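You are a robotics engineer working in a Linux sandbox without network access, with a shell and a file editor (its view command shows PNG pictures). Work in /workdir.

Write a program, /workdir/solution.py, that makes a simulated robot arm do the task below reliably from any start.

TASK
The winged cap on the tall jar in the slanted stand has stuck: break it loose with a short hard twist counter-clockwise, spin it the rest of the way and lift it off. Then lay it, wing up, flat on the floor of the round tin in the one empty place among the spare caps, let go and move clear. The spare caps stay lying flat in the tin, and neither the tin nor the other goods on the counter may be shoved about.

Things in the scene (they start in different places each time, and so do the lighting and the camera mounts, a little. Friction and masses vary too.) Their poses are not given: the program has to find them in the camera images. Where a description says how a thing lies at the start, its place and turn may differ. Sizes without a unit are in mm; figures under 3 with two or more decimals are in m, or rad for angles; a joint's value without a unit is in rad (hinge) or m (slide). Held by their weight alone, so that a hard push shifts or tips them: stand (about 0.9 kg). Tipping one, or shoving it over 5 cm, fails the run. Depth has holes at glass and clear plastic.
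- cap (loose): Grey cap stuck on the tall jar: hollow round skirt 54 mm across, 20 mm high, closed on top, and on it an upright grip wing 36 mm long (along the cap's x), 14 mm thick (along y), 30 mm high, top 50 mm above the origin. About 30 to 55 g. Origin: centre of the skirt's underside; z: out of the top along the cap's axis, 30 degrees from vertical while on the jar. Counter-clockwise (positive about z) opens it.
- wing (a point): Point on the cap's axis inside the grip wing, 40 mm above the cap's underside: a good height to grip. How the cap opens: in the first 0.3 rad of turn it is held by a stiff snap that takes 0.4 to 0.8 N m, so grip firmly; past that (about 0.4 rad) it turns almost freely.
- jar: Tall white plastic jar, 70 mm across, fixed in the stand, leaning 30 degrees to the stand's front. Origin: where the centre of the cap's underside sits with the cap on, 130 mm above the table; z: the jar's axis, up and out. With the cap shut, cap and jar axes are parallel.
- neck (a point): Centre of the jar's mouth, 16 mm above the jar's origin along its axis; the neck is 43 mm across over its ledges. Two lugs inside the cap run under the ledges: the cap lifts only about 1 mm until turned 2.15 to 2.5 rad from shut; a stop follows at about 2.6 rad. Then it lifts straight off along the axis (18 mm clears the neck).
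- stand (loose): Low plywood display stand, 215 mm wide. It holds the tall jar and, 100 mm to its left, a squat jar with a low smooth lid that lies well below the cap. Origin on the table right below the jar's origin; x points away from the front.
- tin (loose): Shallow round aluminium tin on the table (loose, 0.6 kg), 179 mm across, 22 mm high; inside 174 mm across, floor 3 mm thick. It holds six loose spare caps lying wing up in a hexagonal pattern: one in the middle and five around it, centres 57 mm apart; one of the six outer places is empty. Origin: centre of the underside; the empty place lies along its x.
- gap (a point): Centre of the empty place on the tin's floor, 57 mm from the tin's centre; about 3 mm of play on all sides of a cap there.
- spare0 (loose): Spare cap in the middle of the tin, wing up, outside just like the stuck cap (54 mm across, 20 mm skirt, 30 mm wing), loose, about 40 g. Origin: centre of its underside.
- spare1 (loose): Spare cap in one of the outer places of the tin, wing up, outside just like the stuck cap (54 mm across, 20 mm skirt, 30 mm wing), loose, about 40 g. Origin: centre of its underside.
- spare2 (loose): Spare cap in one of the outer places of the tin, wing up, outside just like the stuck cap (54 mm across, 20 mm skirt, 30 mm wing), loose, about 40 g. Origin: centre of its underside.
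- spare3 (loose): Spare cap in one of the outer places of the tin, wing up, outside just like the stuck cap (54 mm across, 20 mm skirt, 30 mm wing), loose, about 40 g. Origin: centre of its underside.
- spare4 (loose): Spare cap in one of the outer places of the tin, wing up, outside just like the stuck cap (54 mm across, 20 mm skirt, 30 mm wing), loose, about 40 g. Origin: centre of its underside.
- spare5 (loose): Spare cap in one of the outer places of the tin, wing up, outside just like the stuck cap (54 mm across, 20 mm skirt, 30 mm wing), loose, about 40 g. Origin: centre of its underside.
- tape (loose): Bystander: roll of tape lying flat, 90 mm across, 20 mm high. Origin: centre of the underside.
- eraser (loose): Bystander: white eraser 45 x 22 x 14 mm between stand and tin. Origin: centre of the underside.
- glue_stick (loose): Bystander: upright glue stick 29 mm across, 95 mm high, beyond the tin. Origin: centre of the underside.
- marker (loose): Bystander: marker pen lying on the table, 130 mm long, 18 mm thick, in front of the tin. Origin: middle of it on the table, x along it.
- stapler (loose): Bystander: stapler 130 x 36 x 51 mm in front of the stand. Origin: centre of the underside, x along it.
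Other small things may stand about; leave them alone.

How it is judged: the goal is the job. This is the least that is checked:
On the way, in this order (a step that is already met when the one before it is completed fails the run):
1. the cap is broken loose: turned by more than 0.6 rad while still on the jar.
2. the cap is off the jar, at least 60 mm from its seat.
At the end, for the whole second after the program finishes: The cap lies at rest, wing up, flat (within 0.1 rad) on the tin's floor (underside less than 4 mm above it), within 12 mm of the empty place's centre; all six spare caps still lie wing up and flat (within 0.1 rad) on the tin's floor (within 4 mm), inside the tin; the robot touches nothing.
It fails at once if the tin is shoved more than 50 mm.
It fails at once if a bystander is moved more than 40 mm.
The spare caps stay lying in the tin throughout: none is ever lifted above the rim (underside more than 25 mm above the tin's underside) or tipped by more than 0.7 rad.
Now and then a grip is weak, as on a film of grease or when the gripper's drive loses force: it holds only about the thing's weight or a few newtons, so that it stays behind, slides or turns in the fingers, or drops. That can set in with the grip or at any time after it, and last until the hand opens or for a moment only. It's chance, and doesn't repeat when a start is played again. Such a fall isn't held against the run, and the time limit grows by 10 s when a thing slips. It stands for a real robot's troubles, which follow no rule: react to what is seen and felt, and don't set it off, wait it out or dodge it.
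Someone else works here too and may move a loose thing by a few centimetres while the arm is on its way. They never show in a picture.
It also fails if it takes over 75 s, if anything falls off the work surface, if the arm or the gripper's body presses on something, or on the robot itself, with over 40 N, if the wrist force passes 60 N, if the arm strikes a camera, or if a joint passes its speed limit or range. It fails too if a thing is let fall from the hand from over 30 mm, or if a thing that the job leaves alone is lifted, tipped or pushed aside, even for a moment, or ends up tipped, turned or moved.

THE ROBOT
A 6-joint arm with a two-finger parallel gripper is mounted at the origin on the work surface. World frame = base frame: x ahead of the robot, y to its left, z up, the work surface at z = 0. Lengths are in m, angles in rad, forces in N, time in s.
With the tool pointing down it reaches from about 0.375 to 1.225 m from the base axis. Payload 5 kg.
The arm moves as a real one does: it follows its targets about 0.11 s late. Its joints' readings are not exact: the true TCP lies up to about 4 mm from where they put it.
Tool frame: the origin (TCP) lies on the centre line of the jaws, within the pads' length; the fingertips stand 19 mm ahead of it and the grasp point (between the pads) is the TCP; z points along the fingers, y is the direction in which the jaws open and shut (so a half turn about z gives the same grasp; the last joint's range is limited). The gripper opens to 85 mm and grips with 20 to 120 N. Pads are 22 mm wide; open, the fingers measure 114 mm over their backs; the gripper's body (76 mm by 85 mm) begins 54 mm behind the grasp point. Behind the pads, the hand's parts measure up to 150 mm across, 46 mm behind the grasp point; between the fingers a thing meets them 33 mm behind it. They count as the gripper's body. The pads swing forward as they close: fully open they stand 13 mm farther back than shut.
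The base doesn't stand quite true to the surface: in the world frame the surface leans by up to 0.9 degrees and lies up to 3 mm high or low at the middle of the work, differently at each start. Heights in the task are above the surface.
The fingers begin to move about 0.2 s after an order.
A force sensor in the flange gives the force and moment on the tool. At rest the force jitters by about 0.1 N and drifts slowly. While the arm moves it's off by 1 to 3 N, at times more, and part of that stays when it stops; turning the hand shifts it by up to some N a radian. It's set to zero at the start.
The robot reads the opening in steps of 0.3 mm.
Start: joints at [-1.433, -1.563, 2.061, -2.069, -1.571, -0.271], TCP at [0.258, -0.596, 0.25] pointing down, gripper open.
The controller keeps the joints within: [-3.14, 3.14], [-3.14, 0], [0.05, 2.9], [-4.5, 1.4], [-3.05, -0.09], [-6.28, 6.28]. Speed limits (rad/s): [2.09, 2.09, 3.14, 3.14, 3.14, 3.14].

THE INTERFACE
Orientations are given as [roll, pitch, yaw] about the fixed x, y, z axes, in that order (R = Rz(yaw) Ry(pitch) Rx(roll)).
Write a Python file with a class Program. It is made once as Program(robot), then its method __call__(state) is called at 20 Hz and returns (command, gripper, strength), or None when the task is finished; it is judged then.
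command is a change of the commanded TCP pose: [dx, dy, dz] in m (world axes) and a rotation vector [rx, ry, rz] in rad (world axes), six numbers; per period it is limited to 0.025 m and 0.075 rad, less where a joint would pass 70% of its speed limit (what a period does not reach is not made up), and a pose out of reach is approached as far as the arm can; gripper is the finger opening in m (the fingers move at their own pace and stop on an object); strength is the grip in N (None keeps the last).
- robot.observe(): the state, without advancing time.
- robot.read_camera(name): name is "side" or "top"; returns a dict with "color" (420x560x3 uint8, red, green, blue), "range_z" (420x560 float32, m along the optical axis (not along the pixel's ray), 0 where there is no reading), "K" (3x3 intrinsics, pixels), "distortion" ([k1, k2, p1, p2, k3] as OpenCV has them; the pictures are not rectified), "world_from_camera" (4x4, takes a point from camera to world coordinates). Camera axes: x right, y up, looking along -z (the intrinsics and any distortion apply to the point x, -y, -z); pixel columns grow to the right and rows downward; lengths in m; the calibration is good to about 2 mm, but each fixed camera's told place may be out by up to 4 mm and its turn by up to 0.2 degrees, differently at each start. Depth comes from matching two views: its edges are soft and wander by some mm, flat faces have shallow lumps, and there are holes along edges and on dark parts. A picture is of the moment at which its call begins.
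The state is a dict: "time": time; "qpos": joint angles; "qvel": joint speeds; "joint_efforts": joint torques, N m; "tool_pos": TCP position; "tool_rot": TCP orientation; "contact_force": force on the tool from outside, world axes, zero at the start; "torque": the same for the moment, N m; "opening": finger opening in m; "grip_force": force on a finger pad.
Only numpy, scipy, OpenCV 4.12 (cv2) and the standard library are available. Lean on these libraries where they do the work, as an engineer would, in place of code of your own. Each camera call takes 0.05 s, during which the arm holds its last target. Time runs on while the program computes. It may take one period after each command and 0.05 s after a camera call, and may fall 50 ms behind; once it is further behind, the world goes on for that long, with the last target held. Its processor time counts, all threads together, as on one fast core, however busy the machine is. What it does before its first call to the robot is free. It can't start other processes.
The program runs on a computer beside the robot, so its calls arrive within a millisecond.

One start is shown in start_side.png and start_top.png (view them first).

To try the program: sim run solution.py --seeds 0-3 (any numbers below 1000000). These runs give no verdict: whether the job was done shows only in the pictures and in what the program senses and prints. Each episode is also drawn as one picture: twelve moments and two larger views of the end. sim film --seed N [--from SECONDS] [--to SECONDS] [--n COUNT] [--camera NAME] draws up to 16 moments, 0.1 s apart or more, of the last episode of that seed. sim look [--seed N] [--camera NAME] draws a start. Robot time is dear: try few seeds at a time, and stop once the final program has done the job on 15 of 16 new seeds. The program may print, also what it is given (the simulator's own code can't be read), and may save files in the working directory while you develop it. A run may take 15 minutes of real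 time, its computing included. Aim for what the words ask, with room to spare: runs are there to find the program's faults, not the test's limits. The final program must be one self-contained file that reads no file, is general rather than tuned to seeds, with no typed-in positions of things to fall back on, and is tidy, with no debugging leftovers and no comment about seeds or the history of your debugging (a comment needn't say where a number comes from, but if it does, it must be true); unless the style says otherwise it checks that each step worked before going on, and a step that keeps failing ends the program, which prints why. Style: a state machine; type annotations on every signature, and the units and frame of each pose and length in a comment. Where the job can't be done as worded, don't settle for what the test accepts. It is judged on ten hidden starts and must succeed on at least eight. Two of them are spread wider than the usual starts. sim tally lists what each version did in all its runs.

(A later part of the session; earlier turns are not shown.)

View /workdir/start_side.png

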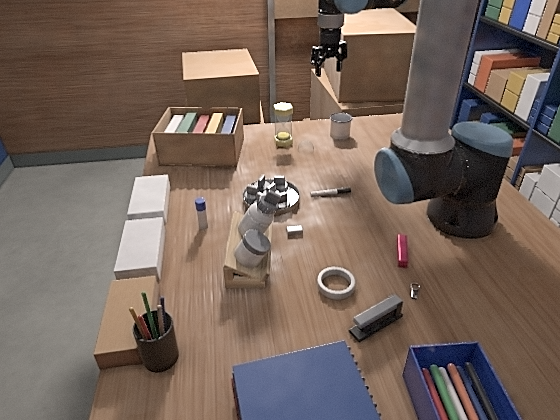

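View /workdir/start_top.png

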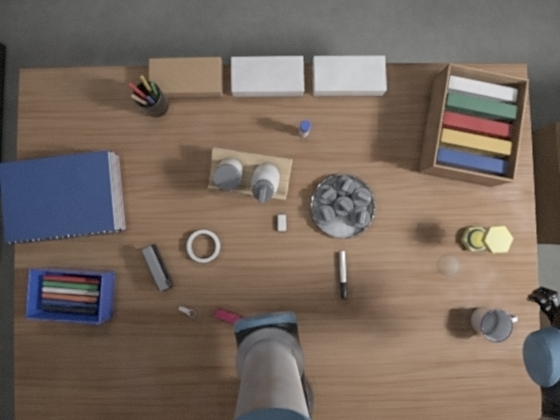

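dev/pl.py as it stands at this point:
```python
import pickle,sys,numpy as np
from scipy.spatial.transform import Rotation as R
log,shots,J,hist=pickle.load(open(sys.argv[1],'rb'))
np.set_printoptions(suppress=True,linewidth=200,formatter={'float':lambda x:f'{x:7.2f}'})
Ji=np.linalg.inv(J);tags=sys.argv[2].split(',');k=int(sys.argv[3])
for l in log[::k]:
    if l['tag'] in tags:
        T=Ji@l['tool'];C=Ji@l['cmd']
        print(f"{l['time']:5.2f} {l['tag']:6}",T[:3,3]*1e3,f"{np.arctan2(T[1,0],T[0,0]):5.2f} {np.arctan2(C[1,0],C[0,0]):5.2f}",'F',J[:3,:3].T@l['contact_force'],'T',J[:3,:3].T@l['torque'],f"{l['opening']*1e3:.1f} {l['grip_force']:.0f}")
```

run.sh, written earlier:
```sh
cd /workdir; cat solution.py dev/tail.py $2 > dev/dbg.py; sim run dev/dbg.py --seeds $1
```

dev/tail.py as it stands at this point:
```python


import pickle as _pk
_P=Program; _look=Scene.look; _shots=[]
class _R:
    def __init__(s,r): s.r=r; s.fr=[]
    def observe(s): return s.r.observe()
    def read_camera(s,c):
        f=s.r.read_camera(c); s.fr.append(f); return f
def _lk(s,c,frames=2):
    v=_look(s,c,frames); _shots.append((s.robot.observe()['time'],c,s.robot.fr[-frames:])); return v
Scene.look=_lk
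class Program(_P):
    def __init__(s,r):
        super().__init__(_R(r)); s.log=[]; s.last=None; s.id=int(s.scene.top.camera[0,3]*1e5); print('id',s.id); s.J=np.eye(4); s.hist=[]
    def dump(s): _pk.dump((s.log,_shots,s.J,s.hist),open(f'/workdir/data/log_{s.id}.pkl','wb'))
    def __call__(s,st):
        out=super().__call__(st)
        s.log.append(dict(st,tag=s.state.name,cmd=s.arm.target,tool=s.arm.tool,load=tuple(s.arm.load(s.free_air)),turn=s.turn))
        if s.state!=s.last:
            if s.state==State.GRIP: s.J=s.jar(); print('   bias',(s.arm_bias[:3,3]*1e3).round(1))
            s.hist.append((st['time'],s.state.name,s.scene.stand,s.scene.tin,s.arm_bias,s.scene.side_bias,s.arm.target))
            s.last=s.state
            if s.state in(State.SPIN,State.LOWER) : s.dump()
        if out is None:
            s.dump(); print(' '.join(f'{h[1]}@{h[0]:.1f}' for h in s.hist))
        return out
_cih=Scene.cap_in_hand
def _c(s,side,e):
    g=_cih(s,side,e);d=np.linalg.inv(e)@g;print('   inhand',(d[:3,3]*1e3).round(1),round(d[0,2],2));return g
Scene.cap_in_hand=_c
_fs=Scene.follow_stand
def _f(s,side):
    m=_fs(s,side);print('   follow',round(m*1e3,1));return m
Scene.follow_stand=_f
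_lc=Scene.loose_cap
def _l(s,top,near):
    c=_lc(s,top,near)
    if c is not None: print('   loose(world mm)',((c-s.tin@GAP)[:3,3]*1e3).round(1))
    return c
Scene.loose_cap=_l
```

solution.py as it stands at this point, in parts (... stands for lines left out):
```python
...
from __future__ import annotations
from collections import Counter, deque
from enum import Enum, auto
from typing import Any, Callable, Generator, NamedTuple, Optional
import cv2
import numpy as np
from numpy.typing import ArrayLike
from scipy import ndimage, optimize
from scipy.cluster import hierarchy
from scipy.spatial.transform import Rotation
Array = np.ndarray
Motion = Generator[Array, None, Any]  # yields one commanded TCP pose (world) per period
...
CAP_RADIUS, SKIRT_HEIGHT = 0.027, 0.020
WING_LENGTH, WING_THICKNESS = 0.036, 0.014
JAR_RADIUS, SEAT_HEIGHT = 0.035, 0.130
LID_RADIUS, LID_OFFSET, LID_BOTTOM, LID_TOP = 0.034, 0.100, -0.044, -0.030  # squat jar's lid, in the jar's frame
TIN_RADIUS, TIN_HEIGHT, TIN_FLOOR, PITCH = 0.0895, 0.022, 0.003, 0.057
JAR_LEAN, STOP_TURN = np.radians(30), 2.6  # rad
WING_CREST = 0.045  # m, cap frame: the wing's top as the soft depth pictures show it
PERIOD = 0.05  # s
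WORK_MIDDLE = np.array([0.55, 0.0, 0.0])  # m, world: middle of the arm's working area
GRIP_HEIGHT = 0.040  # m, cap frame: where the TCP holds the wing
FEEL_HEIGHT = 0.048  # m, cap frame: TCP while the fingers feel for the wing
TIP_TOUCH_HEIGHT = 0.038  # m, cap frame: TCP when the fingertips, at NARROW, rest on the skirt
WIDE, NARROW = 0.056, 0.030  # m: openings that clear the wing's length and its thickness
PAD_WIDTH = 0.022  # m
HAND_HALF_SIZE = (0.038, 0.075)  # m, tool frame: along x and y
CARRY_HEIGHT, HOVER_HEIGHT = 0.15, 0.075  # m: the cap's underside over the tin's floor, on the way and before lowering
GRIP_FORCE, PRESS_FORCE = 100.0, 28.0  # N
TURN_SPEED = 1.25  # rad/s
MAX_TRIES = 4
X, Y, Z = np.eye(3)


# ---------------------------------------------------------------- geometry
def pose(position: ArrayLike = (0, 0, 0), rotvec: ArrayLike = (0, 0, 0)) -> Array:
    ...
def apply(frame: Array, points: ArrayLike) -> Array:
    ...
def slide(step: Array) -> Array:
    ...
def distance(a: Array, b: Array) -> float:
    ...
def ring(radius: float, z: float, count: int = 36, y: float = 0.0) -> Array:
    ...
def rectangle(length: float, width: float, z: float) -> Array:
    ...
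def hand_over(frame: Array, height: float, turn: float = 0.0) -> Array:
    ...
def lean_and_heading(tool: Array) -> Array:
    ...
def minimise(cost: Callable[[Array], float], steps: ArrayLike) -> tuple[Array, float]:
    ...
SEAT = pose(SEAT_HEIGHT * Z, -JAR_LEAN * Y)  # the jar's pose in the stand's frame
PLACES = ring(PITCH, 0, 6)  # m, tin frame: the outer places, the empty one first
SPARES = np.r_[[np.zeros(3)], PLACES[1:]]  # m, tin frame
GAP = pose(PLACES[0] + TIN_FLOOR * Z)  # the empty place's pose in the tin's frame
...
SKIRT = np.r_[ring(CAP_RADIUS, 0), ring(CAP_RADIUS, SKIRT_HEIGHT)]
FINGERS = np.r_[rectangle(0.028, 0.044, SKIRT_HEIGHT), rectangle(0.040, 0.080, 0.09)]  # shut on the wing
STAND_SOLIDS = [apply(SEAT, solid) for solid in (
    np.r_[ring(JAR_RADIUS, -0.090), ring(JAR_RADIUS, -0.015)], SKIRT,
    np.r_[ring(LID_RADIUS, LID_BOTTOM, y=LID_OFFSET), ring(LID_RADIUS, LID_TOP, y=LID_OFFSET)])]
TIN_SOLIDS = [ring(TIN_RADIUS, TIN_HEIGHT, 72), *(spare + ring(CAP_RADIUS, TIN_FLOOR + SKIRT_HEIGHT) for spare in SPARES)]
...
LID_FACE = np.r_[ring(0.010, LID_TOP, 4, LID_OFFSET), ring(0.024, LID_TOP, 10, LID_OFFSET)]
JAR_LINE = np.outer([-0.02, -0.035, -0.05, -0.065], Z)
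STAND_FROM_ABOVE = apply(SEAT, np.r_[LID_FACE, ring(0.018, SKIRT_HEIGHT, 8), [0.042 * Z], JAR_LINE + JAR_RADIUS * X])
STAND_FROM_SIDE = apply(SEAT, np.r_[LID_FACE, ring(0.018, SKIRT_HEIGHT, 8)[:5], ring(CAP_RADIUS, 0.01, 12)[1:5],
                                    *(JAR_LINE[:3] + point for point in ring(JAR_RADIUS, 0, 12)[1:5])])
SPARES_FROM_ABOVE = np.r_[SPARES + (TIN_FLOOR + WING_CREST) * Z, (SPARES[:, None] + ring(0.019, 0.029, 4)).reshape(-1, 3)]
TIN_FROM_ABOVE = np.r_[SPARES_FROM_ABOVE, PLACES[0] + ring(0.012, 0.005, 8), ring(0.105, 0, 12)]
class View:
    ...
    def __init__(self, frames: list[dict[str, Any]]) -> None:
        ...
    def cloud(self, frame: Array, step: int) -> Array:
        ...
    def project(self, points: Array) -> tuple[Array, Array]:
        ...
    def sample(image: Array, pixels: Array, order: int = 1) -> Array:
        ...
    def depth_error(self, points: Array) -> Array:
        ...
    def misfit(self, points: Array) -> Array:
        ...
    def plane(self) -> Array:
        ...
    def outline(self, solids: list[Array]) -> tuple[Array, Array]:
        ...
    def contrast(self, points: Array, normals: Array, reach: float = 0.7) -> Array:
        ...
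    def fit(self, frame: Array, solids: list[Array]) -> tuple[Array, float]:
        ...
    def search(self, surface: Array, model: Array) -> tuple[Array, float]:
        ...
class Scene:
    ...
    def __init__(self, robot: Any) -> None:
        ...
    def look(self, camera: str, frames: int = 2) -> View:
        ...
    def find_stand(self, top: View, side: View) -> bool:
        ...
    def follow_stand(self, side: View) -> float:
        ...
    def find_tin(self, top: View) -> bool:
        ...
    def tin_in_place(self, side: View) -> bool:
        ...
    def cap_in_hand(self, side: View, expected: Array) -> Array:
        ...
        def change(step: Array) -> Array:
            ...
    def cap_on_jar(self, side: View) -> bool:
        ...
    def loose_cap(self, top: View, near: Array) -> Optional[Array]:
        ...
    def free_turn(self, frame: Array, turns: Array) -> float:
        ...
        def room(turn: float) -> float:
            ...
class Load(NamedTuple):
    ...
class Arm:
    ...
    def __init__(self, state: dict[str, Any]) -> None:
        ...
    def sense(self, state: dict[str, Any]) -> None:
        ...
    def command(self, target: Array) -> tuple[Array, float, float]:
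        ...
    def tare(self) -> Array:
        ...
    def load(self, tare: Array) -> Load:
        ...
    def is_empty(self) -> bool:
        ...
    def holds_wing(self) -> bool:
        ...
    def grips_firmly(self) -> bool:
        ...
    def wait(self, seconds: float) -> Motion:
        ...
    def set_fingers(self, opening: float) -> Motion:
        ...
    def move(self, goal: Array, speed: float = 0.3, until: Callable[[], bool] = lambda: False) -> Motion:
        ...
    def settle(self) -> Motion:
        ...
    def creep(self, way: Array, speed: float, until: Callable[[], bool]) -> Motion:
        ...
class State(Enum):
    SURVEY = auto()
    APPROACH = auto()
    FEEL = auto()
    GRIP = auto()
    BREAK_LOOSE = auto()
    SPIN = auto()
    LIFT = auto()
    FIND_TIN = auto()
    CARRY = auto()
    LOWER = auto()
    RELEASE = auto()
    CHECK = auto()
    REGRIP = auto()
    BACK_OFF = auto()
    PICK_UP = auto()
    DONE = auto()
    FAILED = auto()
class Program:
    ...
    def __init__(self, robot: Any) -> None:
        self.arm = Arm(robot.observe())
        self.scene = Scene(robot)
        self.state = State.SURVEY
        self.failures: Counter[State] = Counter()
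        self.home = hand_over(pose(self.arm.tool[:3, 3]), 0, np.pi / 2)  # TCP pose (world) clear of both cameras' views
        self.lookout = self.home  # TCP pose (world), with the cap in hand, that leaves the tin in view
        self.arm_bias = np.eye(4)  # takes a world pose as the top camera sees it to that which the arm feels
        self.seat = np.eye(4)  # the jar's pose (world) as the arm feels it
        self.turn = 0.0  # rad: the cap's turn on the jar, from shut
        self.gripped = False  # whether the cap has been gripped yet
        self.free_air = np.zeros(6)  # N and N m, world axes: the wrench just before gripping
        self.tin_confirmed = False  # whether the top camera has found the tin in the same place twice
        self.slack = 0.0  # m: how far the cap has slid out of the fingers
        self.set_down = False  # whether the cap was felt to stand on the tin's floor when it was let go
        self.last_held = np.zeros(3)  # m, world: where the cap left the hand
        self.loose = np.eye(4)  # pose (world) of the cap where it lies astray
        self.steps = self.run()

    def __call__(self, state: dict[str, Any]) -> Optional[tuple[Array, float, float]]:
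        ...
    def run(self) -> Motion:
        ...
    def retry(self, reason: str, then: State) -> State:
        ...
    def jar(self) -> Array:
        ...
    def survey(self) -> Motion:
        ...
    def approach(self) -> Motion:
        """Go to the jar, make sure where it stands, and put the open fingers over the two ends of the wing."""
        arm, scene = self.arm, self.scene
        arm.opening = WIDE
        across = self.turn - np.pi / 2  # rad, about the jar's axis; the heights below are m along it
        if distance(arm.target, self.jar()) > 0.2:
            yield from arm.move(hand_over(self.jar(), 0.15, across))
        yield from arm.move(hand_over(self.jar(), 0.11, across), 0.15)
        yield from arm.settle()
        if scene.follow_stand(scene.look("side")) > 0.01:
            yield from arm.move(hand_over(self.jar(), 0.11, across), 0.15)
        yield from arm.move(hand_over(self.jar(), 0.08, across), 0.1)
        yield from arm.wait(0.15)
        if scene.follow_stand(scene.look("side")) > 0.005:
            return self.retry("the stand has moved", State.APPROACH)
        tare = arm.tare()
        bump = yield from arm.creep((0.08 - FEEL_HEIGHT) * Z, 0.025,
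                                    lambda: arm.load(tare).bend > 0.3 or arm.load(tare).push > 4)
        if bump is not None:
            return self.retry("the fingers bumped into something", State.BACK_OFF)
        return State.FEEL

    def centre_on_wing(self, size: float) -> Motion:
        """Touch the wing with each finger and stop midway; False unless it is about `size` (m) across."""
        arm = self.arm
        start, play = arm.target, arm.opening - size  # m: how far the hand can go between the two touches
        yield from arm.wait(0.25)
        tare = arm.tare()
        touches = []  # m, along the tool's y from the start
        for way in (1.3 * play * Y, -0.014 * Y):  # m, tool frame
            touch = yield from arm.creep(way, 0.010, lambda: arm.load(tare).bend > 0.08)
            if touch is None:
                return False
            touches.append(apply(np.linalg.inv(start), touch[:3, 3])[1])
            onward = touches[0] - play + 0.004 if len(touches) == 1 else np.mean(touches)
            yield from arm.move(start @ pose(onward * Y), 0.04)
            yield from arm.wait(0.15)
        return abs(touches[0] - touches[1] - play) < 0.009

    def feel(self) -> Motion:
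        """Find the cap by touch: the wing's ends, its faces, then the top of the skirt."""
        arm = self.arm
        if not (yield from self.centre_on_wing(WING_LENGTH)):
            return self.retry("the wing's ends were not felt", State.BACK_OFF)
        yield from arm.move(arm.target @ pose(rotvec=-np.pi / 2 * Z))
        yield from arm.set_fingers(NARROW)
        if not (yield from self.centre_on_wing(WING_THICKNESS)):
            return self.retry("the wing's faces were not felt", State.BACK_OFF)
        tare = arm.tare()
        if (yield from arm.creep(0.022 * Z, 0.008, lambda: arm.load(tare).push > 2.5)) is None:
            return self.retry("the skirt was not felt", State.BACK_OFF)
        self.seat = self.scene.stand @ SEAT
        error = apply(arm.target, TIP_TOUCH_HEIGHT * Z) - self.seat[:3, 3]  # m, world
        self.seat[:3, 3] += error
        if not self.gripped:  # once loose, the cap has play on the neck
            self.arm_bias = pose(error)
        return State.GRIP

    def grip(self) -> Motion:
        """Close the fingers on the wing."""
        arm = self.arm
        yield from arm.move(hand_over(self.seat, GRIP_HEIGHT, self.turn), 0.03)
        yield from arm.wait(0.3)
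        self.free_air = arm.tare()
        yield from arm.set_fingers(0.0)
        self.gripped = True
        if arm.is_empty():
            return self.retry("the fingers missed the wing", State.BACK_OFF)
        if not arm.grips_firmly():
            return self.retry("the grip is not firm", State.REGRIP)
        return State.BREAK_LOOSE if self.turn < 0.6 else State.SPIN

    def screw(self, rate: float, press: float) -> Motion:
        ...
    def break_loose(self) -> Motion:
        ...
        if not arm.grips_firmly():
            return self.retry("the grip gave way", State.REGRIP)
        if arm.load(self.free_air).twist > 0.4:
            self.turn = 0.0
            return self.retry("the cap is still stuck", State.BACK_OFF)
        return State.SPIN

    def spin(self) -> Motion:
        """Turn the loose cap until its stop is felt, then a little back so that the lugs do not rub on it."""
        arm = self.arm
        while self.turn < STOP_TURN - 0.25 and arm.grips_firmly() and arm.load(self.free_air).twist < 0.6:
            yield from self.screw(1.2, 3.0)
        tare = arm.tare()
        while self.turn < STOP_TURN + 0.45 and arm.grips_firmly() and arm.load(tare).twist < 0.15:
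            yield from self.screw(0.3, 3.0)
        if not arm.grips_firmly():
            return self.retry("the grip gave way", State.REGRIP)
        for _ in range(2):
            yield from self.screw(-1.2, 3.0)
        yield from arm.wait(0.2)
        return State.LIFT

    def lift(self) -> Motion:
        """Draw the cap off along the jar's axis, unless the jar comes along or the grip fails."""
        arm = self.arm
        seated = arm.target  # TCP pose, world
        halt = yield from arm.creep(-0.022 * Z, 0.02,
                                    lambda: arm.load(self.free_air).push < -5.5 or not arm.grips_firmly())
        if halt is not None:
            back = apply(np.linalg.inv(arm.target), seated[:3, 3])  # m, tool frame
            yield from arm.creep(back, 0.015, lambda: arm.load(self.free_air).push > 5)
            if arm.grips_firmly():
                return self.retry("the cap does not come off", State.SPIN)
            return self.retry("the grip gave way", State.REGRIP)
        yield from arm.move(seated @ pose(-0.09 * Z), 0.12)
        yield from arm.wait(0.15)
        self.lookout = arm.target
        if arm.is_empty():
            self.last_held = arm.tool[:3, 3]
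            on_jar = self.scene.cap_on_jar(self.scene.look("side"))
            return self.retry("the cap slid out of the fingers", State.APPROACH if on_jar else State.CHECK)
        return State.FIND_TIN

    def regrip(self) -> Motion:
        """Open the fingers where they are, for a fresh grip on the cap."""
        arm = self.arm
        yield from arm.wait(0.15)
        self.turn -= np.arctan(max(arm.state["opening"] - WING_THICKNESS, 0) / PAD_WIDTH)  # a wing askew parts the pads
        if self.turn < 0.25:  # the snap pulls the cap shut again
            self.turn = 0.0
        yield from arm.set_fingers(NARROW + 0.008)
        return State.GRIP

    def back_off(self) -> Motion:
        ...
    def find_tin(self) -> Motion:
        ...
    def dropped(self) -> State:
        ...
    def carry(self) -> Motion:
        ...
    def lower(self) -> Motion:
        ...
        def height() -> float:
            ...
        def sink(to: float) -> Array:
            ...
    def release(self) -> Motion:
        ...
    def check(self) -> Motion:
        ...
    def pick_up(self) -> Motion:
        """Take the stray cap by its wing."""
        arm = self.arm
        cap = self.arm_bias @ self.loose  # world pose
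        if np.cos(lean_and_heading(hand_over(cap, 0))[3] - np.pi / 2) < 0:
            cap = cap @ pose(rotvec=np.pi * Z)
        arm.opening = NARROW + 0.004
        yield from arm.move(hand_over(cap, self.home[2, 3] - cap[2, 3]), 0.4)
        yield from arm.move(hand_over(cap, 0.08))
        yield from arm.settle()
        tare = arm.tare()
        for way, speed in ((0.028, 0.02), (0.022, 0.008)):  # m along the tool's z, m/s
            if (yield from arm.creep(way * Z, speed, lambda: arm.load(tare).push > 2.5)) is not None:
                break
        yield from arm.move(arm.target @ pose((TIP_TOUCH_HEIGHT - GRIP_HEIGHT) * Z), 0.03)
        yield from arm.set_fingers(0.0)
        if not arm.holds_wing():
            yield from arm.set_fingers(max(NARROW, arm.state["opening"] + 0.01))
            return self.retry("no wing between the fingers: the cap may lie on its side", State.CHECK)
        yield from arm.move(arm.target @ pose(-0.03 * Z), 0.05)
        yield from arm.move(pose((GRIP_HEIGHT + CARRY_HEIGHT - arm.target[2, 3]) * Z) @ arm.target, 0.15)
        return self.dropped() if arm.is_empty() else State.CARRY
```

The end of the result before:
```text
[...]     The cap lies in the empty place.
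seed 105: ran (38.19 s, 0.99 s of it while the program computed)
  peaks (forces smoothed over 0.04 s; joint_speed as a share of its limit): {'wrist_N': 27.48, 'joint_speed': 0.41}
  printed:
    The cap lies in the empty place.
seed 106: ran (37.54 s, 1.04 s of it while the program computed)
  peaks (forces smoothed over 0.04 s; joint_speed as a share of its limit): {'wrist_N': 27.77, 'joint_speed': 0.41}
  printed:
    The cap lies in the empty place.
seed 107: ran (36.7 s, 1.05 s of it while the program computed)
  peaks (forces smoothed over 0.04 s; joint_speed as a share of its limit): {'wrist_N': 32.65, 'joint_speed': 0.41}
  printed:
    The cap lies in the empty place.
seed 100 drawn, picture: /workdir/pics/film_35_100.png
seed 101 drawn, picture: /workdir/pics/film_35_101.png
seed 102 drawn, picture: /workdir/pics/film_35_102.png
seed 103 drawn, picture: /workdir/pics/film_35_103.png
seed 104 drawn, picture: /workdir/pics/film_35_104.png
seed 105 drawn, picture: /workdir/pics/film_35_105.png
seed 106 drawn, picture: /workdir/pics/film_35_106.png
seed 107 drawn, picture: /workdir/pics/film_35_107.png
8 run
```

```bash
cd /workdir; sh dev/run.sh 103 | grep -v drawn; f=$(ls -t data/log_* | head -1); python3 dev/pl.py $f GRIP,BREAK_LOOSE 2;python3 dev/pl.py $f SPIN,LIFT 2 | head -70
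```

View /workdir/pics/film_35_103.png

```text
seed 103: ran (39.16 s, 1.56 s of it while the program computed)
  peaks (forces smoothed over 0.04 s; joint_speed as a share of its limit): {'wrist_N': 29.9, 'joint_speed': 0.41}
  printed:
    id 45220
       follow 1.4
       follow 1.5
       bias [-1.2 -0.9 -3.4]
       inhand [1.8 0.  0. ] 0.0
       follow 4.3
       loose(world mm) [ 3.1 -1.5 -2. ]
    The cap lies in the empty place.
    APPROACH@0.2 FEEL@7.5 GRIP@17.8 BREAK_LOOSE@18.7 SPIN@19.9 LIFT@22.7 CARRY@24.7 LOWER@28.7 RELEASE@33.5 CHECK@34.6 DONE@37.4
1 run
17.83 GRIP   [   0.45   -0.07   37.80]  0.00 -0.00 F [  -1.44    3.98   16.73] T [   0.11    1.22    0.06] 29.9 8
17.93 GRIP   [   0.27   -0.09   38.08]  0.00 -0.00 F [  -1.31    4.18    1.50] T [   0.11    1.09    0.03] 29.9 0
18.03 GRIP   [   0.01   -0.01   38.99] -0.00  0.00 F [  -1.03    4.13    1.54] T [   0.10    1.06    0.04] 29.9 0
18.13 GRIP   [   0.02    0.00   39.78]  0.00  0.00 F [  -1.07    4.23    1.27] T [   0.11    1.08    0.03] 29.9 0
18.23 GRIP   [   0.02    0.01   39.97]  0.00  0.00 F [  -0.56    3.90    1.01] T [   0.12    1.08    0.03] 29.9 0
18.33 GRIP   [   0.02   -0.00   40.00]  0.00  0.00 F [  -0.52    4.27    1.23] T [   0.11    1.08    0.03] 29.9 0
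18.43 GRIP   [  -0.00    0.01   40.00]  0.00  0.00 F [  -0.68    3.94    1.44] T [   0.11    1.09    0.03] 29.9 0
18.53 GRIP   [   0.01   -0.00   40.00]  0.00  0.00 F [  -1.31    4.35    1.23] T [   0.10    1.08    0.03] 29.9 0
18.63 GRIP   [   0.01   -0.00   40.00]  0.00  0.00 F [  -0.78    4.15    1.21] T [   0.11    1.08    0.03] 16.6 0
18.73 BREAK_LOOSE [   0.19   -0.01   40.10]  0.00  0.00 F [  -1.90    4.07    7.42] T [   0.19    1.27    0.02] 12.5 97
18.83 BREAK_LOOSE [   0.19   -0.02   40.03]  0.00  0.00 F [  -2.92    4.39   15.52] T [   0.26    1.71    0.02] 12.5 98
18.93 BREAK_LOOSE [   0.37   -0.09   39.81]  0.00  0.00 F [  -1.52    4.34   20.98] T [   0.17    1.21    0.03] 12.5 99
19.03 BREAK_LOOSE [   0.55   -0.14   39.63]  0.00  0.13 F [  -1.21    4.22   25.57] T [   0.32    0.98   -0.05] 12.5 100
19.13 BREAK_LOOSE [   0.55   -0.10   39.47]  0.07  0.26 F [   1.03    4.74   19.51] T [   0.64    0.70   -0.43] 12.5 99
19.23 BREAK_LOOSE [   0.28   -0.20   39.17]  0.19  0.39 F [   2.52    2.16   10.36] T [  -0.44   -0.21   -0.73] 12.5 98
19.33 BREAK_LOOSE [   0.48   -0.51   38.93]  0.32  0.52 F [   5.11   -1.57   13.12] T [  -2.07   -0.80   -0.42] 12.5 99
19.43 BREAK_LOOSE [   0.79   -0.72   38.69]  0.45  0.65 F [   6.10   -7.45   20.24] T [  -3.28   -1.56   -0.04] 12.5 99
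19.53 BREAK_LOOSE [   1.27   -0.82   38.57]  0.58  0.78 F [   6.57   -1.51   25.37] T [  -1.54   -2.06    0.02] 12.5 100
19.63 BREAK_LOOSE [   1.21   -0.57   38.41]  0.71  0.84 F [   5.61    2.72   30.46] T [  -0.13   -1.55   -0.01] 12.5 101
19.73 BREAK_LOOSE [   1.17   -0.46   38.49]  0.81  0.84 F [   5.58    3.31   23.14] T [  -0.16   -1.62   -0.02] 12.5 100
19.83 BREAK_LOOSE [   0.88   -0.39   38.78]  0.84  0.84 F [   3.65    2.34   14.14] T [  -0.34   -1.02    0.03] 12.5 99
19.93 SPIN   [   0.62   -0.33   39.06]  0.84  0.91 F [   1.70    2.13    9.16] T [  -0.50   -0.54    0.06] 12.5 98
20.03 SPIN   [   0.48   -0.27   39.25]  0.87  1.03 F [   0.19    3.35    8.03] T [  -0.16   -0.25    0.04] 12.5 98
20.13 SPIN   [   0.42   -0.20   39.35]  0.97  1.15 F [  -0.34    2.80    6.16] T [  -0.08   -0.10    0.06] 12.5 98
20.23 SPIN   [   0.34   -0.18   39.39]  1.08  1.27 F [  -0.81    3.11    5.98] T [  -0.22    0.02    0.07] 12.5 98
20.33 SPIN   [   0.38   -0.22   39.45]  1.20  1.39 F [  -0.22    2.88    4.76] T [  -0.28   -0.03    0.09] 12.5 97
20.43 SPIN   [   0.42   -0.21   39.50]  1.32  1.51 F [  -0.14    1.66    5.89] T [  -0.26   -0.02    0.10] 12.5 97
20.53 SPIN   [   0.41   -0.21   39.52]  1.44  1.62 F [  -1.97    1.04    6.26] T [  -0.36    0.03    0.11] 12.5 97
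20.63 SPIN   [   0.42   -0.21   39.56]  1.56  1.75 F [  -1.13    2.05    5.99] T [  -0.30    0.03    0.13] 12.5 97
20.73 SPIN   [   0.46   -0.19   39.61]  1.68  1.87 F [  -2.08    1.29    5.93] T [  -0.17    0.03    0.14] 12.5 97
20.83 SPIN   [   0.44   -0.16   39.66]  1.80  1.99 F [  -2.00    1.53    5.38] T [  -0.06    0.11    0.15] 12.5 97
20.93 SPIN   [   0.45   -0.14   39.69]  1.92  2.11 F [  -2.80    1.17    4.77] T [   0.03    0.16    0.16] 12.5 97
21.03 SPIN   [   0.42   -0.12   39.72]  2.04  2.23 F [  -2.71    1.48    5.57] T [   0.11    0.17    0.15] 12.5 97
21.13 SPIN   [   0.41   -0.10   39.73]  2.16  2.35 F [  -2.90    1.32    5.33] T [   0.18    0.23    0.15] 12.5 97
21.23 SPIN   [   0.36   -0.07   39.73]  2.28  2.42 F [  -2.51    1.73    3.66] T [   0.30    0.31    0.15] 12.5 97
21.33 SPIN   [   0.35   -0.07   39.74]  2.38  2.45 F [  -3.35    0.50    4.77] T [   0.18    0.30    0.17] 12.5 97
21.43 SPIN   [   0.38   -0.08   39.75]  2.43  2.48 F [  -2.45    0.14    5.33] T [   0.13    0.29    0.16] 12.5 97
21.53 SPIN   [   0.37   -0.09   39.76]  2.46  2.51 F [  -2.31    0.49    4.26] T [   0.10    0.32    0.17] 12.5 97
21.63 SPIN   [   0.37   -0.09   39.77]  2.49  2.54 F [  -3.48    0.34    5.21] T [   0.08    0.33    0.16] 12.5 97
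21.73 SPIN   [   0.36   -0.09   39.77]  2.52  2.57 F [  -3.54   -0.40    4.13] T [   0.09    0.38    0.16] 12.5 97
21.83 SPIN   [   0.35   -0.08   39.78]  2.55  2.60 F [  -4.11    0.02    4.31] T [   0.09    0.41    0.17] 12.5 97
21.93 SPIN   [   0.32   -0.08   39.77]  2.58  2.63 F [  -3.43   -0.20    4.30] T [   0.10    0.41    0.17] 12.5 97
22.03 SPIN   [   0.31   -0.08   39.75]  2.61  2.66 F [  -3.22    0.39    3.63] T [   0.08    0.44    0.17] 12.5 97
22.13 SPIN   [   0.28   -0.07   39.74]  2.64  2.69 F [  -2.67   -0.39    4.67] T [   0.00    0.36    0.14] 12.5 97
22.23 SPIN   [   0.45   -0.15   39.80]  2.67  2.72 F [  -2.00   -1.37    6.65] T [  -0.33    0.09    0.11] 12.5 98
22.33 SPIN   [   0.65   -0.23   39.89]  2.70  2.75 F [  -1.40   -2.54    7.22] T [  -0.63   -0.11    0.08] 12.5 98
22.43 SPIN   [   0.80   -0.29   39.99]  2.73  2.71 F [  -2.21   -3.20    7.00] T [  -0.72   -0.09   -0.15] 12.5 98
22.53 SPIN   [   0.76   -0.28   40.04]  2.73  2.65 F [  -1.56   -3.35    5.06] T [  -0.69    0.09    0.09] 12.5 98
22.63 SPIN   [   0.43   -0.15   39.95]  2.67  2.65 F [  -3.87   -1.32    2.63] T [  -0.14    0.63    0.15] 12.5 97
22.73 LIFT   [   0.25   -0.08   39.90]  2.65  2.65 F [  -3.77   -0.29    1.90] T [  -0.02    0.68    0.15] 12.5 97
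22.83 LIFT   [   0.06   -0.05   40.24]  2.65  2.65 F [  -4.38   -0.00    0.42] T [   0.02    1.04    0.17] 12.5 97
22.93 LIFT   [  -0.08   -0.03   41.75]  2.65  2.65 F [  -5.86   -0.65   -1.29] T [  -0.06    1.40    0.19] 12.5 97
23.03 LIFT   [  -0.31    0.02   43.60]  2.64  2.65 F [  -5.07    0.76    0.17] T [   0.02    1.01    0.17] 12.5 98
23.13 LIFT   [  -0.04   -0.02   45.69]  2.65  2.65 F [  -5.21    0.17   -0.46] T [  -0.01    1.02    0.17] 12.5 98
23.23 LIFT   [  -0.02   -0.02   47.70]  2.65  2.65 F [  -5.30   -0.92    0.45] T [   0.00    1.01    0.16] 12.5 98
23.33 LIFT   [  -0.09   -0.00   49.68]  2.64  2.65 F [  -4.48    2.12   -0.22] T [   0.82    0.81    0.19] 12.5 98
23.43 LIFT   [  -0.15    0.11   51.66]  2.65  2.65 F [  -5.27    1.14    0.12] T [   0.58    1.12    0.19] 12.5 98
23.53 LIFT   [  -0.13    0.08   53.67]  2.65  2.65 F [  -5.50   -0.80    0.56] T [  -0.03    1.35    0.18] 12.5 98
23.63 LIFT   [  -0.17    0.00   55.66]  2.65  2.65 F [  -5.69   -0.35    0.72] T [   0.01    1.34    0.18] 12.5 98
23.73 LIFT   [  -0.18    0.01   57.66]  2.64  2.65 F [  -5.63   -0.27    0.76] T [   0.02    1.34    0.19] 12.5 98
23.83 LIFT   [  -0.17    0.00   59.66]  2.64  2.64 F [  -6.61   -0.09    0.77] T [   0.03    1.34    0.19] 12.5 98
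23.93 LIFT   [  -0.20    0.00   62.02]  2.64  2.64 F [  -6.09    0.31    0.63] T [   0.03    1.35    0.20] 12.5 98
24.03 LIFT   [  -0.31    0.00   67.72]  2.64  2.64 F [  -5.79   -0.75    0.67] T [   0.03    1.34    0.18] 12.5 98
24.13 LIFT   [  -0.22    0.04   77.10]  2.64  2.64 F [  -4.85   -0.94   -0.51] T [   0.01    1.35    0.20] 12.5 98
24.23 LIFT   [  -0.14    0.06   87.43]  2.64  2.64 F [  -5.76    0.26   -0.05] T [   0.03    1.34    0.19] 12.5 98
24.33 LIFT   [  -0.11    0.06   97.89]  2.64  2.64 F [  -6.35   -0.42    0.36] T [   0.02    1.34    0.18] 12.5 98
24.43 LIFT   [  -0.10    0.04  108.36]  2.64  2.64 F [  -6.59   -0.10    0.55] T [   0.02    1.34    0.19] 12.5 98
24.53 LIFT   [  -0.08    0.02  118.75]  2.65  2.64 F [  -6.23    0.02    1.15] T [   0.01    1.34    0.19] 12.5 98
24.63 LIFT   [   0.05    0.00  126.63]  2.65  2.64 F [  -5.85    0.47    1.59] T [   0.02    1.33    0.18] 12.5 98
```

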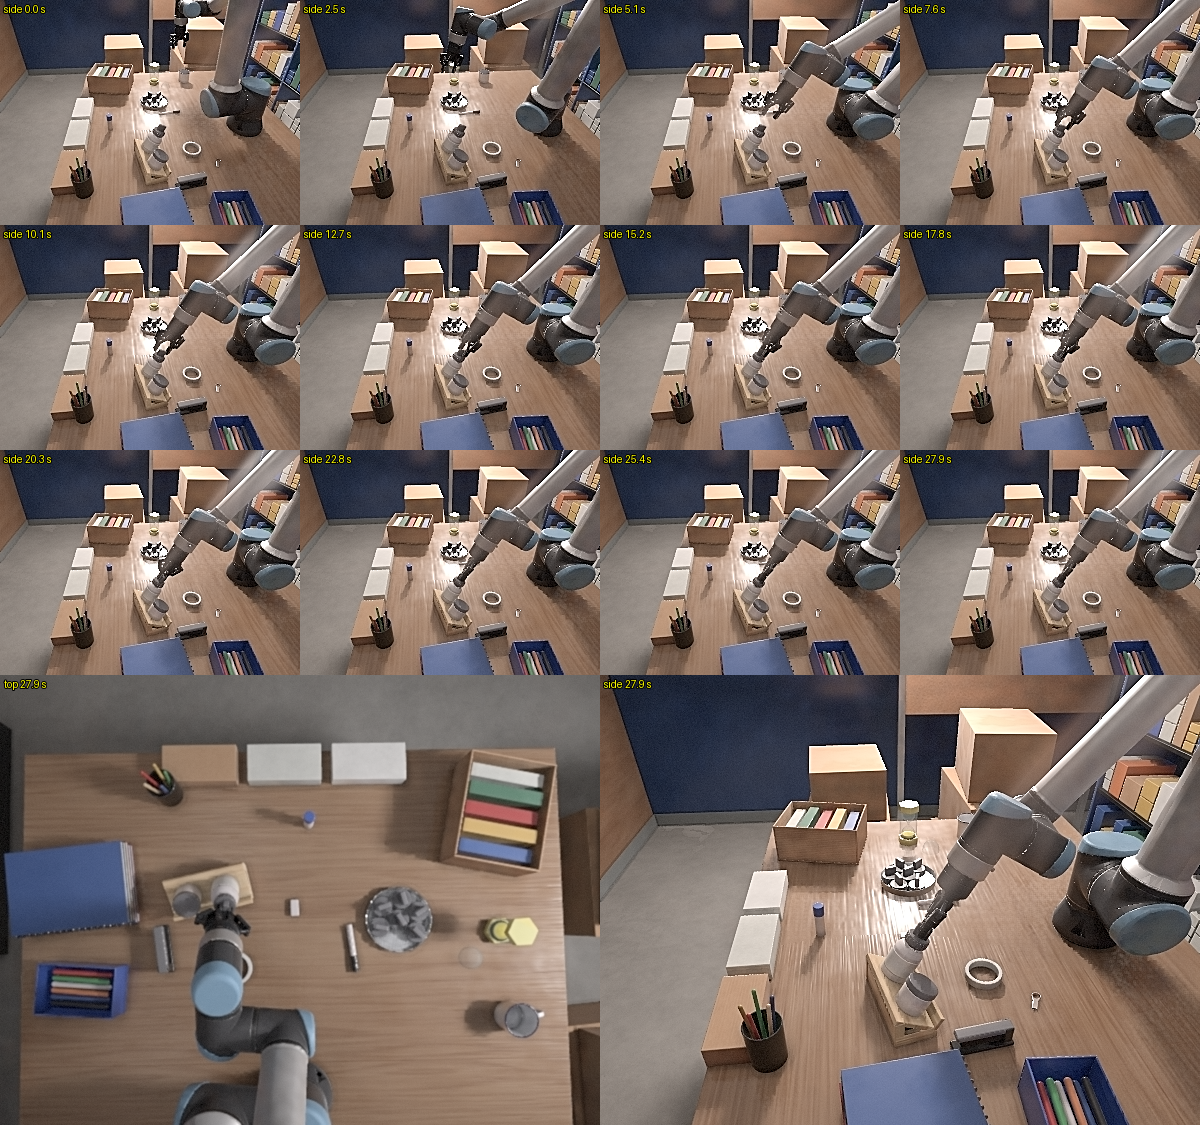

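```bash
cd /workdir; python3 - <<'E'
s=open('solution.py').read()
def rep(a,b):
    global s
    assert s.count(a)==1,(a,s.count(a)); s=s.replace(a,b)
def between(a,b,new):
    global s
    i=s.index(a);j=s.index(b,i);s=s[:i]+new+s[j:]
rep('''        self.seat = np.eye(4)  # the jar's pose (world) as the arm feels it
''','')
rep("Find the cap by touch: the wing's ends, its faces, then the top of the skirt.","Centre the hand on the cap by touch: between the wing's ends, then between its faces.")
between('''        tare = arm.tare()
        if (yield from arm.creep(0.022 * Z, 0.008''','''        yield from arm.set_fingers(0.0)
        self.gripped''','''        return State.GRIP

    def grip(self) -> Motion:
        """Feel for the top of the skirt, and close the fingers on the wing just above it."""
        arm = self.arm
        tare = arm.tare()
        if (yield from arm.creep(0.022 * Z, 0.008, lambda: arm.load(tare).push > 2.5)) is None:
            return self.retry("the skirt was not felt", State.BACK_OFF)
        if not self.gripped:  # once loose, the cap has play on the neck
            self.arm_bias = pose(apply(arm.target, TIP_TOUCH_HEIGHT * Z) - (self.scene.stand @ SEAT)[:3, 3])
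        yield from arm.move(arm.target @ pose((TIP_TOUCH_HEIGHT - GRIP_HEIGHT) * Z), 0.03)
        yield from arm.wait(0.3)
        self.free_air = arm.tare()
''')
between('''    def spin(self)''','''        yield from arm.move(seated @ pose(-0.09''','''    def spin(self) -> Motion:
        """Turn the loose cap until its stop is felt, then a little back so that the lugs do not rub on it."""
        arm = self.arm
        while self.turn < STOP_TURN - 0.25 and arm.grips_firmly() and arm.load(self.free_air).twist < 0.6:
            yield from self.screw(1.2, 3.0)
        tare = arm.tare()
        stop_moment = 0.18 + 0.1 * self.failures[State.LIFT]  # N m
        while self.turn < STOP_TURN + 0.45 and arm.grips_firmly() and arm.load(tare).twist < stop_moment:
            yield from self.screw(0.3, 3.0)
        if not arm.grips_firmly():
            return self.retry("the grip gave way", State.REGRIP)
        for _ in range(2):
            yield from self.screw(-1.1, 3.0)
        yield from arm.wait(0.2)
        return State.LIFT

    def lift(self) -> Motion:
        """Draw the cap off with less than the stand's weight, turning it to and fro while a lug catches."""
        arm = self.arm
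        seated, turn = arm.target, self.turn  # TCP pose (world), rad
        rise, sway = 0.0, 0.0  # m along the jar's axis; phase of the turning to and fro, rad
        for _ in range(round(6.0 / PERIOD)):
            if rise > 0.022 or (rise < 0.015 and not arm.grips_firmly()):
                break
            pull = -arm.load(self.free_air).push  # N
            rise += np.clip(1.5e-4 * (PULL_FORCE - pull), -0.0005, 0.0008)
            sway += 0.2 * (pull > 0.6 * PULL_FORCE)
            self.turn = turn + 0.09 * np.sin(sway)
            yield seated @ pose(-rise * Z, (turn - self.turn) * Z)
        if rise < 0.018:
            yield from arm.creep(max(rise, 0.001) * Z, 0.015, lambda: arm.load(self.free_air).push > 5)
            if arm.grips_firmly():
                return self.retry("the cap does not come off", State.SPIN)
            return self.retry("the grip gave way", State.REGRIP)
''')
between('''        self.turn -= np.arctan''','''        return State.GRIP

    def back_off''','''        lag = np.arctan(max(arm.state["opening"] - WING_THICKNESS, 0) / PAD_WIDTH)  # rad: a wing askew parts the pads
        if self.turn - lag < 0.25:  # the snap pulls the cap shut again
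            lag = self.turn
        self.turn -= lag
        yield from arm.set_fingers(NARROW + 0.004)
        yield from arm.move(arm.target @ pose(-0.003 * Z, lag * Z), 0.03)
        yield from arm.wait(0.3)
''')
rep("GRIP_FORCE, PRESS_FORCE = 100.0, 28.0  # N","GRIP_FORCE, PRESS_FORCE, PULL_FORCE = 100.0, 28.0, 5.0  # N")
open('solution.py','w').write(s)
E
sed -i 's/s.state==State.GRIP:/s.state==State.BREAK_LOOSE:/' dev/tail.py
cat > dev/inj4.py <<'E'

_Q2=Program
class Program(_Q2):
    n=0
    def lift(s):
        s.n+=1
        if s.n==1 and s.id==45220:      # lugs left well under the ledges
            for _ in range(8): yield from s.screw(-1.2,3)
            yield from s.arm.wait(.2)
        if s.n==1 and s.id!=45220:      # weak grip reported in mid lift
            g=super().lift();k=0
            try:
                while True:
                    k+=1
                    if k==14: s.arm.grips_firmly=lambda:False
                    yield next(g)
            except StopIteration as e:
                del s.arm.grips_firmly;return e.value
        return (yield from super().lift())
E
sh dev/run.sh 103,0 dev/inj4.py | grep -v drawn; python3 dev/res.py 45220 45177;python3 dev/pl.py data/log_45220.pkl LIFT,SPIN 5 | tail -48
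```

```text
seed 103: ran (40.33 s, 1.38 s of it while the program computed)
  peaks (forces smoothed over 0.04 s; joint_speed as a share of its limit): {'wrist_N': 31.39, 'joint_speed': 0.41}
  printed:
    id 45220
       follow 1.4
       follow 1.5
       bias [-1.2 -0.9 -3.4]
       inhand [ 1.8  0.  -0. ] -0.0
       follow 5.0
       loose(world mm) [ 2.4 -0.4 -1. ]
    The cap lies in the empty place.
    APPROACH@0.2 FEEL@7.4 GRIP@16.1 BREAK_LOOSE@18.7 SPIN@19.9 LIFT@22.7 CARRY@26.0 LOWER@29.9 RELEASE@34.7 CHECK@35.8 DONE@38.6
seed 0: ran (44.38 s, 1.38 s of it while the program computed)
  peaks (forces smoothed over 0.04 s; joint_speed as a share of its limit): {'wrist_N': 27.15, 'joint_speed': 0.41}
  printed:
    id 45177
       follow 1.0
       follow 1.3
       bias [-1.2  1.9  1. ]
    22.9 s, LIFT: the grip gave way -> REGRIP
       inhand [-1.8  0.   0. ] -0.0
       follow 6.0
       loose(world mm) [ 1.  -4.6 -2.7]
    The cap lies in the empty place.
    APPROACH@0.2 FEEL@7.3 GRIP@15.6 BREAK_LOOSE@17.7 SPIN@18.9 LIFT@21.8 REGRIP@22.9 GRIP@24.1 SPIN@26.1 LIFT@26.9 CARRY@29.7 LOWER@33.8 RELEASE@38.6 CHECK@39.7 DONE@42.6
2 run
45220 stand [516.42 174.36   0.18] moved [6.22 1.45 0.04] tin [ 471.3  -280.34    2.99] moved [ 0.78 -0.05  0.01] snap 0.79 stop 2.60 pull -1.7 end -0.5
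45177 stand [537.33 142.34  -0.25] moved [ 6.83 -1.75  0.06] tin [ 595.12 -219.95   -0.42] moved [ 0.17 -0.42 -0.01] snap 0.77 stop 2.66 pull -1.4 end -1.2
19.97 SPIN   [   0.49   -0.27   39.24]  0.87  1.02 F [   1.34    2.68    7.37] T [  -0.16   -0.27    0.05] 12.5 98
20.22 SPIN   [   0.35   -0.21   39.40]  1.14  1.32 F [  -1.61    1.79    5.57] T [  -0.38   -0.02    0.07] 12.5 97
20.47 SPIN   [   0.41   -0.22   39.49]  1.44  1.62 F [  -0.77    0.23    6.58] T [  -0.37   -0.01    0.11] 12.5 97
20.72 SPIN   [   0.47   -0.19   39.60]  1.74  1.93 F [  -2.07    1.92    5.95] T [  -0.13    0.00    0.13] 12.5 97
20.97 SPIN   [   0.44   -0.12   39.69]  2.04  2.23 F [  -2.39    0.90    4.13] T [   0.09    0.13    0.15] 12.5 97
21.22 SPIN   [   0.35   -0.07   39.70]  2.34  2.44 F [  -3.13    0.05    4.92] T [   0.24    0.27    0.17] 12.5 97
21.47 SPIN   [   0.38   -0.09   39.73]  2.46  2.51 F [  -3.07   -0.45    5.20] T [   0.10    0.27    0.17] 12.5 97
21.72 SPIN   [   0.37   -0.09   39.75]  2.54  2.58 F [  -3.26   -0.16    4.52] T [   0.06    0.35    0.17] 12.5 97
21.97 SPIN   [   0.31   -0.08   39.72]  2.61  2.66 F [  -3.08   -0.02    4.16] T [   0.07    0.39    0.17] 12.5 97
22.22 SPIN   [   0.56   -0.20   39.80]  2.69  2.73 F [  -1.78   -2.17    7.18] T [  -0.50   -0.08    0.08] 12.5 98
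22.47 SPIN   [   0.79   -0.29   40.00]  2.73  2.65 F [  -1.89   -2.84    6.70] T [  -0.69   -0.00    0.06] 12.5 98
22.72 LIFT   [   0.32   -0.11   39.88]  2.65  2.54 F [  -3.86   -0.69    2.74] T [  -0.04    0.61    0.15] 12.5 97
22.97 LIFT   [   0.24    0.04   39.79]  2.42  2.24 F [  -3.05    2.09    5.36] T [   0.71    0.48    0.24] 12.5 98
23.22 LIFT   [   0.20    0.11   39.76]  2.19  2.17 F [  -3.65    4.63    3.68] T [   1.04    0.46    0.24] 12.5 98
23.47 LIFT   [  -0.16    0.03   41.13]  2.18  2.17 F [  -5.39    2.06    0.16] T [   0.27    1.03    0.19] 12.5 97
23.72 LIFT   [  -0.14    0.02   44.04]  2.18  2.17 F [  -5.06    1.56    0.37] T [   0.23    1.03    0.19] 12.5 97
23.97 LIFT   [  -0.15    0.00   46.85]  2.18  2.17 F [  -5.91    1.72    0.41] T [   0.21    1.03    0.20] 12.5 97
24.22 LIFT   [  -0.15    0.02   49.76]  2.18  2.17 F [  -5.36    2.41    0.34] T [   0.32    1.05    0.20] 12.5 97
24.47 LIFT   [  -0.16    0.03   52.64]  2.18  2.17 F [  -6.09    1.78    0.52] T [   0.30    1.06    0.20] 12.5 97
24.72 LIFT   [  -0.26    0.01   55.33]  2.17  2.17 F [  -6.12    1.39    0.85] T [   0.07    1.35    0.19] 12.5 98
24.97 LIFT   [  -0.28    0.01   58.30]  2.17  2.17 F [  -6.10    1.18    0.89] T [   0.08    1.33    0.19] 12.5 98
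25.22 LIFT   [  -0.32   -0.00   62.11]  2.17  2.17 F [  -6.79    1.56    0.34] T [   0.08    1.34    0.19] 12.5 98
25.47 LIFT   [  -0.27    0.05   82.12]  2.17  2.17 F [  -6.89    0.74    1.74] T [   0.08    1.34    0.20] 12.5 98
25.72 LIFT   [  -0.19    0.05  108.22]  2.18  2.17 F [  -6.54    1.04    0.74] T [   0.07    1.34    0.19] 12.5 98
25.97 LIFT   [  -0.03    0.01  128.33]  2.18  2.17 F [  -6.01    1.29    1.04] T [   0.08    1.34    0.20] 12.5 98
```

```bash
cd /workdir; python3 - <<'E'
s=open('solution.py').read()
def rep(a,b):
    global s
    assert s.count(a)==1,(a,s.count(a)); s=s.replace(a,b)
rep("screw(-1.1, 3.0)","screw(-1.45, 3.0)")
rep("so that the lugs do not rub on it","so that the lugs do not catch on it")
rep("turn + 0.09 * np.sin(sway)","turn - 0.11 * np.sin(sway)")
rep("round(6.0 / PERIOD)","round(5.0 / PERIOD)")
rep('''            if arm.grips_firmly():
                return self.retry("the cap does not come off", State.SPIN)
            return self.retry("the grip gave way", State.REGRIP)
''','''            return self.retry("the cap does not come off" if arm.grips_firmly() else "the grip gave way", State.REGRIP)
''')
open('solution.py','w').write(s)
E
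sed -i 's/range(8)/range(14)/' dev/inj4.py; sh dev/run.sh 103 dev/inj4.py | grep -v drawn; python3 dev/res.py 45220;python3 dev/pl.py data/log_45220.pkl LIFT 5
```

```text
seed 103: ran (54.35 s, 1.5 s of it while the program computed)
  peaks (forces smoothed over 0.04 s; joint_speed as a share of its limit): {'wrist_N': 28.8, 'joint_speed': 0.41}
  printed:
    id 45220
       follow 1.2
       follow 1.2
       bias [-1.2 -0.9 -3.4]
    19.2 s, BREAK_LOOSE: the grip gave way -> REGRIP
       bias [-1.2 -0.9 -3.4]
    32.2 s, LIFT: the cap does not come off -> REGRIP
       inhand [ 2.7 -0.   0. ] 0.0
       follow 4.0
       loose(world mm) [ 1.   1.3 -0.3]
    The cap lies in the empty place.
    APPROACH@0.2 FEEL@7.4 GRIP@16.1 BREAK_LOOSE@18.7 REGRIP@19.2 GRIP@20.4 BREAK_LOOSE@22.0 SPIN@23.2 LIFT@26.0 REGRIP@32.2 GRIP@33.4 SPIN@35.2 LIFT@37.2 CARRY@39.9 LOWER@43.9 RELEASE@48.7 CHECK@49.8 DONE@52.6
1 run
45220 stand [516.42 174.36   0.18] moved [0.6  1.01 0.02] tin [ 471.07 -280.32    2.99] moved [ 0.44  0.11 -0.  ] snap 0.75 stop 2.56 pull -4.8 end 0.1
26.21 LIFT   [   0.08    0.02   40.26]  2.50  2.32 F [  -4.31    1.66    4.34] T [   0.41    0.60    0.23] 12.5 97
26.46 LIFT   [  -0.05   -0.01   40.16]  2.21  2.02 F [  -4.34    2.23    2.89] T [   0.33    0.71    0.21] 12.5 97
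26.71 LIFT   [  -0.10   -0.06   40.05]  1.91  1.78 F [  -4.31    4.30    1.99] T [   0.09    0.73    0.22] 12.5 97
26.96 LIFT   [  -0.18   -0.00   40.01]  1.78  1.78 F [  -4.56    3.45    1.09] T [   0.31    0.77    0.21] 12.5 97
27.21 LIFT   [  -0.72    0.05   41.54]  1.74  1.69 F [  -6.50    2.28   -2.70] T [   0.15    1.43    0.20] 12.5 97
27.46 LIFT   [  -0.84    0.06   42.23]  1.68  1.68 F [  -6.64    3.21   -4.17] T [   0.15    1.64    0.20] 12.5 97
27.71 LIFT   [  -0.75    0.05   42.43]  1.71  1.76 F [  -6.68    2.83   -3.61] T [   0.17    1.36    0.15] 12.5 98
27.96 LIFT   [  -0.75    0.06   42.69]  1.81  1.86 F [  -6.70    2.73   -3.88] T [   0.19    1.43    0.15] 12.5 97
28.21 LIFT   [  -0.81    0.06   42.86]  1.88  1.89 F [  -6.86    2.28   -3.11] T [   0.18    1.54    0.15] 12.5 97
28.46 LIFT   [  -0.95    0.04   43.06]  1.86  1.81 F [  -8.02    1.41   -3.76] T [  -0.23    1.87    0.21] 12.5 98
28.71 LIFT   [  -1.14    0.06   43.25]  1.77  1.71 F [  -9.01    2.71   -4.35] T [  -0.08    2.28    0.22] 12.5 97
28.96 LIFT   [  -1.33    0.14   43.44]  1.69  1.67 F [  -9.60    2.65   -5.05] T [   0.17    2.43    0.23] 12.5 97
29.21 LIFT   [  -1.33    0.13   43.38]  1.68  1.72 F [  -9.38    2.95   -5.08] T [   0.19    2.33    0.14] 12.5 97
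29.46 LIFT   [  -1.08    0.12   43.14]  1.75  1.80 F [  -7.97    2.68   -4.53] T [   0.30    1.92    0.15] 12.5 98
29.71 LIFT   [  -1.12    0.13   43.25]  1.84  1.87 F [  -8.58    2.42    0.09] T [   0.18    2.22    0.15] 12.5 98
29.96 LIFT   [  -1.30    0.14   43.82]  1.88  1.88 F [  -9.55    1.88   -4.90] T [   0.02    2.38    0.14] 12.5 98
30.21 LIFT   [  -1.24    0.08   43.58]  1.85  1.80 F [ -10.39    2.66   -5.27] T [   0.13    2.38    0.25] 12.5 98
30.46 LIFT   [  -1.28    0.09   43.56]  1.76  1.70 F [  -9.72    3.08   -5.09] T [   0.12    2.44    0.25] 12.5 98
30.71 LIFT   [  -1.32    0.15   43.45]  1.68  1.67 F [  -9.56    2.85   -3.58] T [   0.13    2.52    0.22] 12.5 98
30.96 LIFT   [  -1.31    0.13   43.32]  1.70  1.75 F [  -9.56    2.46   -4.41] T [   0.12    2.33    0.13] 12.5 98
31.21 LIFT   [  -1.29    0.11   43.54]  1.75  1.81 F [  -9.42    2.93   -4.80] T [   0.19    2.35    0.12] 12.5 98
31.46 LIFT   [  -1.09    0.12   43.17]  1.85  1.87 F [  -8.80    2.84   -0.27] T [   0.19    2.19    0.16] 12.5 98
31.71 LIFT   [  -1.27    0.12   43.55]  1.88  1.88 F [  -9.10    1.91   -3.59] T [   0.01    2.33    0.14] 12.5 98
31.96 LIFT   [  -1.25    0.10   43.51]  1.86  1.85 F [  -9.39    2.01   -3.27] T [  -0.10    2.39    0.21] 12.5 98
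37.21 LIFT   [  -0.23   -0.01   41.09]  2.60  2.60 F [  -5.83    0.23    5.13] T [   0.21    1.27    0.19] 12.5 98
37.46 LIFT   [  -0.40   -0.01   43.72]  2.60  2.60 F [  -5.37    0.09    0.53] T [   0.02    1.04    0.18] 12.5 98
37.71 LIFT   [  -0.32   -0.03   46.56]  2.60  2.60 F [  -4.90   -0.30    0.35] T [   0.01    1.02    0.17] 12.5 98
37.96 LIFT   [  -0.34   -0.02   49.39]  2.60  2.60 F [  -6.10   -0.02    0.79] T [   0.02    1.28    0.19] 12.5 98
38.21 LIFT   [  -0.47    0.00   52.32]  2.60  2.60 F [  -5.94    0.64    0.89] T [   0.03    1.34    0.18] 12.5 98
38.46 LIFT   [  -0.46   -0.00   55.40]  2.60  2.60 F [  -6.24   -0.29    0.71] T [   0.04    1.35    0.19] 12.5 98
38.71 LIFT   [  -0.47    0.01   58.47]  2.60  2.60 F [  -6.05   -0.27    0.45] T [   0.03    1.34    0.19] 12.5 98
38.96 LIFT   [  -0.47    0.01   61.55]  2.60  2.60 F [  -6.57   -0.01    0.77] T [   0.04    1.35    0.19] 12.5 98
39.21 LIFT   [  -0.58    0.02   73.37]  2.60  2.60 F [  -5.60   -0.10    0.22] T [   0.04    1.33    0.19] 12.5 98
39.46 LIFT   [  -0.40    0.06   99.08]  2.60  2.60 F [  -5.89   -0.20    2.08] T [   0.03    1.33    0.18] 12.5 98
39.71 LIFT   [  -0.31    0.02  124.48]  2.60  2.60 F [  -6.47   -0.44    1.11] T [   0.03    1.33    0.18] 12.5 98
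```

```bash
cd /workdir; sed -i 's/= 100.0, 28.0, 5.0  # N/= 100.0, 28.0, 4.5  # N/' solution.py; sim run solution.py --seeds 200-207 | grep -v drawn
```

```text
seed 200: ran (37.96 s, 1.01 s of it while the program computed)
  peaks (forces smoothed over 0.04 s; joint_speed as a share of its limit): {'wrist_N': 26.31, 'joint_speed': 0.41}
  printed:
    The cap lies in the empty place.
seed 201: ran (38.04 s, 1.14 s of it while the program computed)
  peaks (forces smoothed over 0.04 s; joint_speed as a share of its limit): {'wrist_N': 27.41, 'joint_speed': 0.41}
  printed:
    The cap lies in the empty place.
seed 202: ran (42.36 s, 1.01 s of it while the program computed)
  peaks (forces smoothed over 0.04 s; joint_speed as a share of its limit): {'wrist_N': 30.46, 'joint_speed': 0.41}
  printed:
    21.9 s, LIFT: the grip gave way -> REGRIP
    The cap lies in the empty place.
seed 203: ran (38.83 s, 1.07 s of it while the program computed)
  peaks (forces smoothed over 0.04 s; joint_speed as a share of its limit): {'wrist_N': 29.57, 'joint_speed': 0.41}
  printed:
    The cap lies in the empty place.
seed 204: ran (37.59 s, 1.09 s of it while the program computed)
  peaks (forces smoothed over 0.04 s; joint_speed as a share of its limit): {'wrist_N': 27.43, 'joint_speed': 0.41}
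  printed:
    The cap lies in the empty place.
seed 205: ran (38.64 s, 1.04 s of it while the program computed)
  peaks (forces smoothed over 0.04 s; joint_speed as a share of its limit): {'wrist_N': 26.52, 'joint_speed': 0.41}
  printed:
    The cap lies in the empty place.
seed 206: ran (38.11 s, 1.01 s of it while the program computed)
  peaks (forces smoothed over 0.04 s; joint_speed as a share of its limit): {'wrist_N': 27.75, 'joint_speed': 0.41}
  printed:
    The cap lies in the empty place.
seed 207: ran (38.03 s, 1.13 s of it while the program computed)
  peaks (forces smoothed over 0.04 s; joint_speed as a share of its limit): {'wrist_N': 30.3, 'joint_speed': 0.41}
  printed:
    The cap lies in the empty place.
8 run
```

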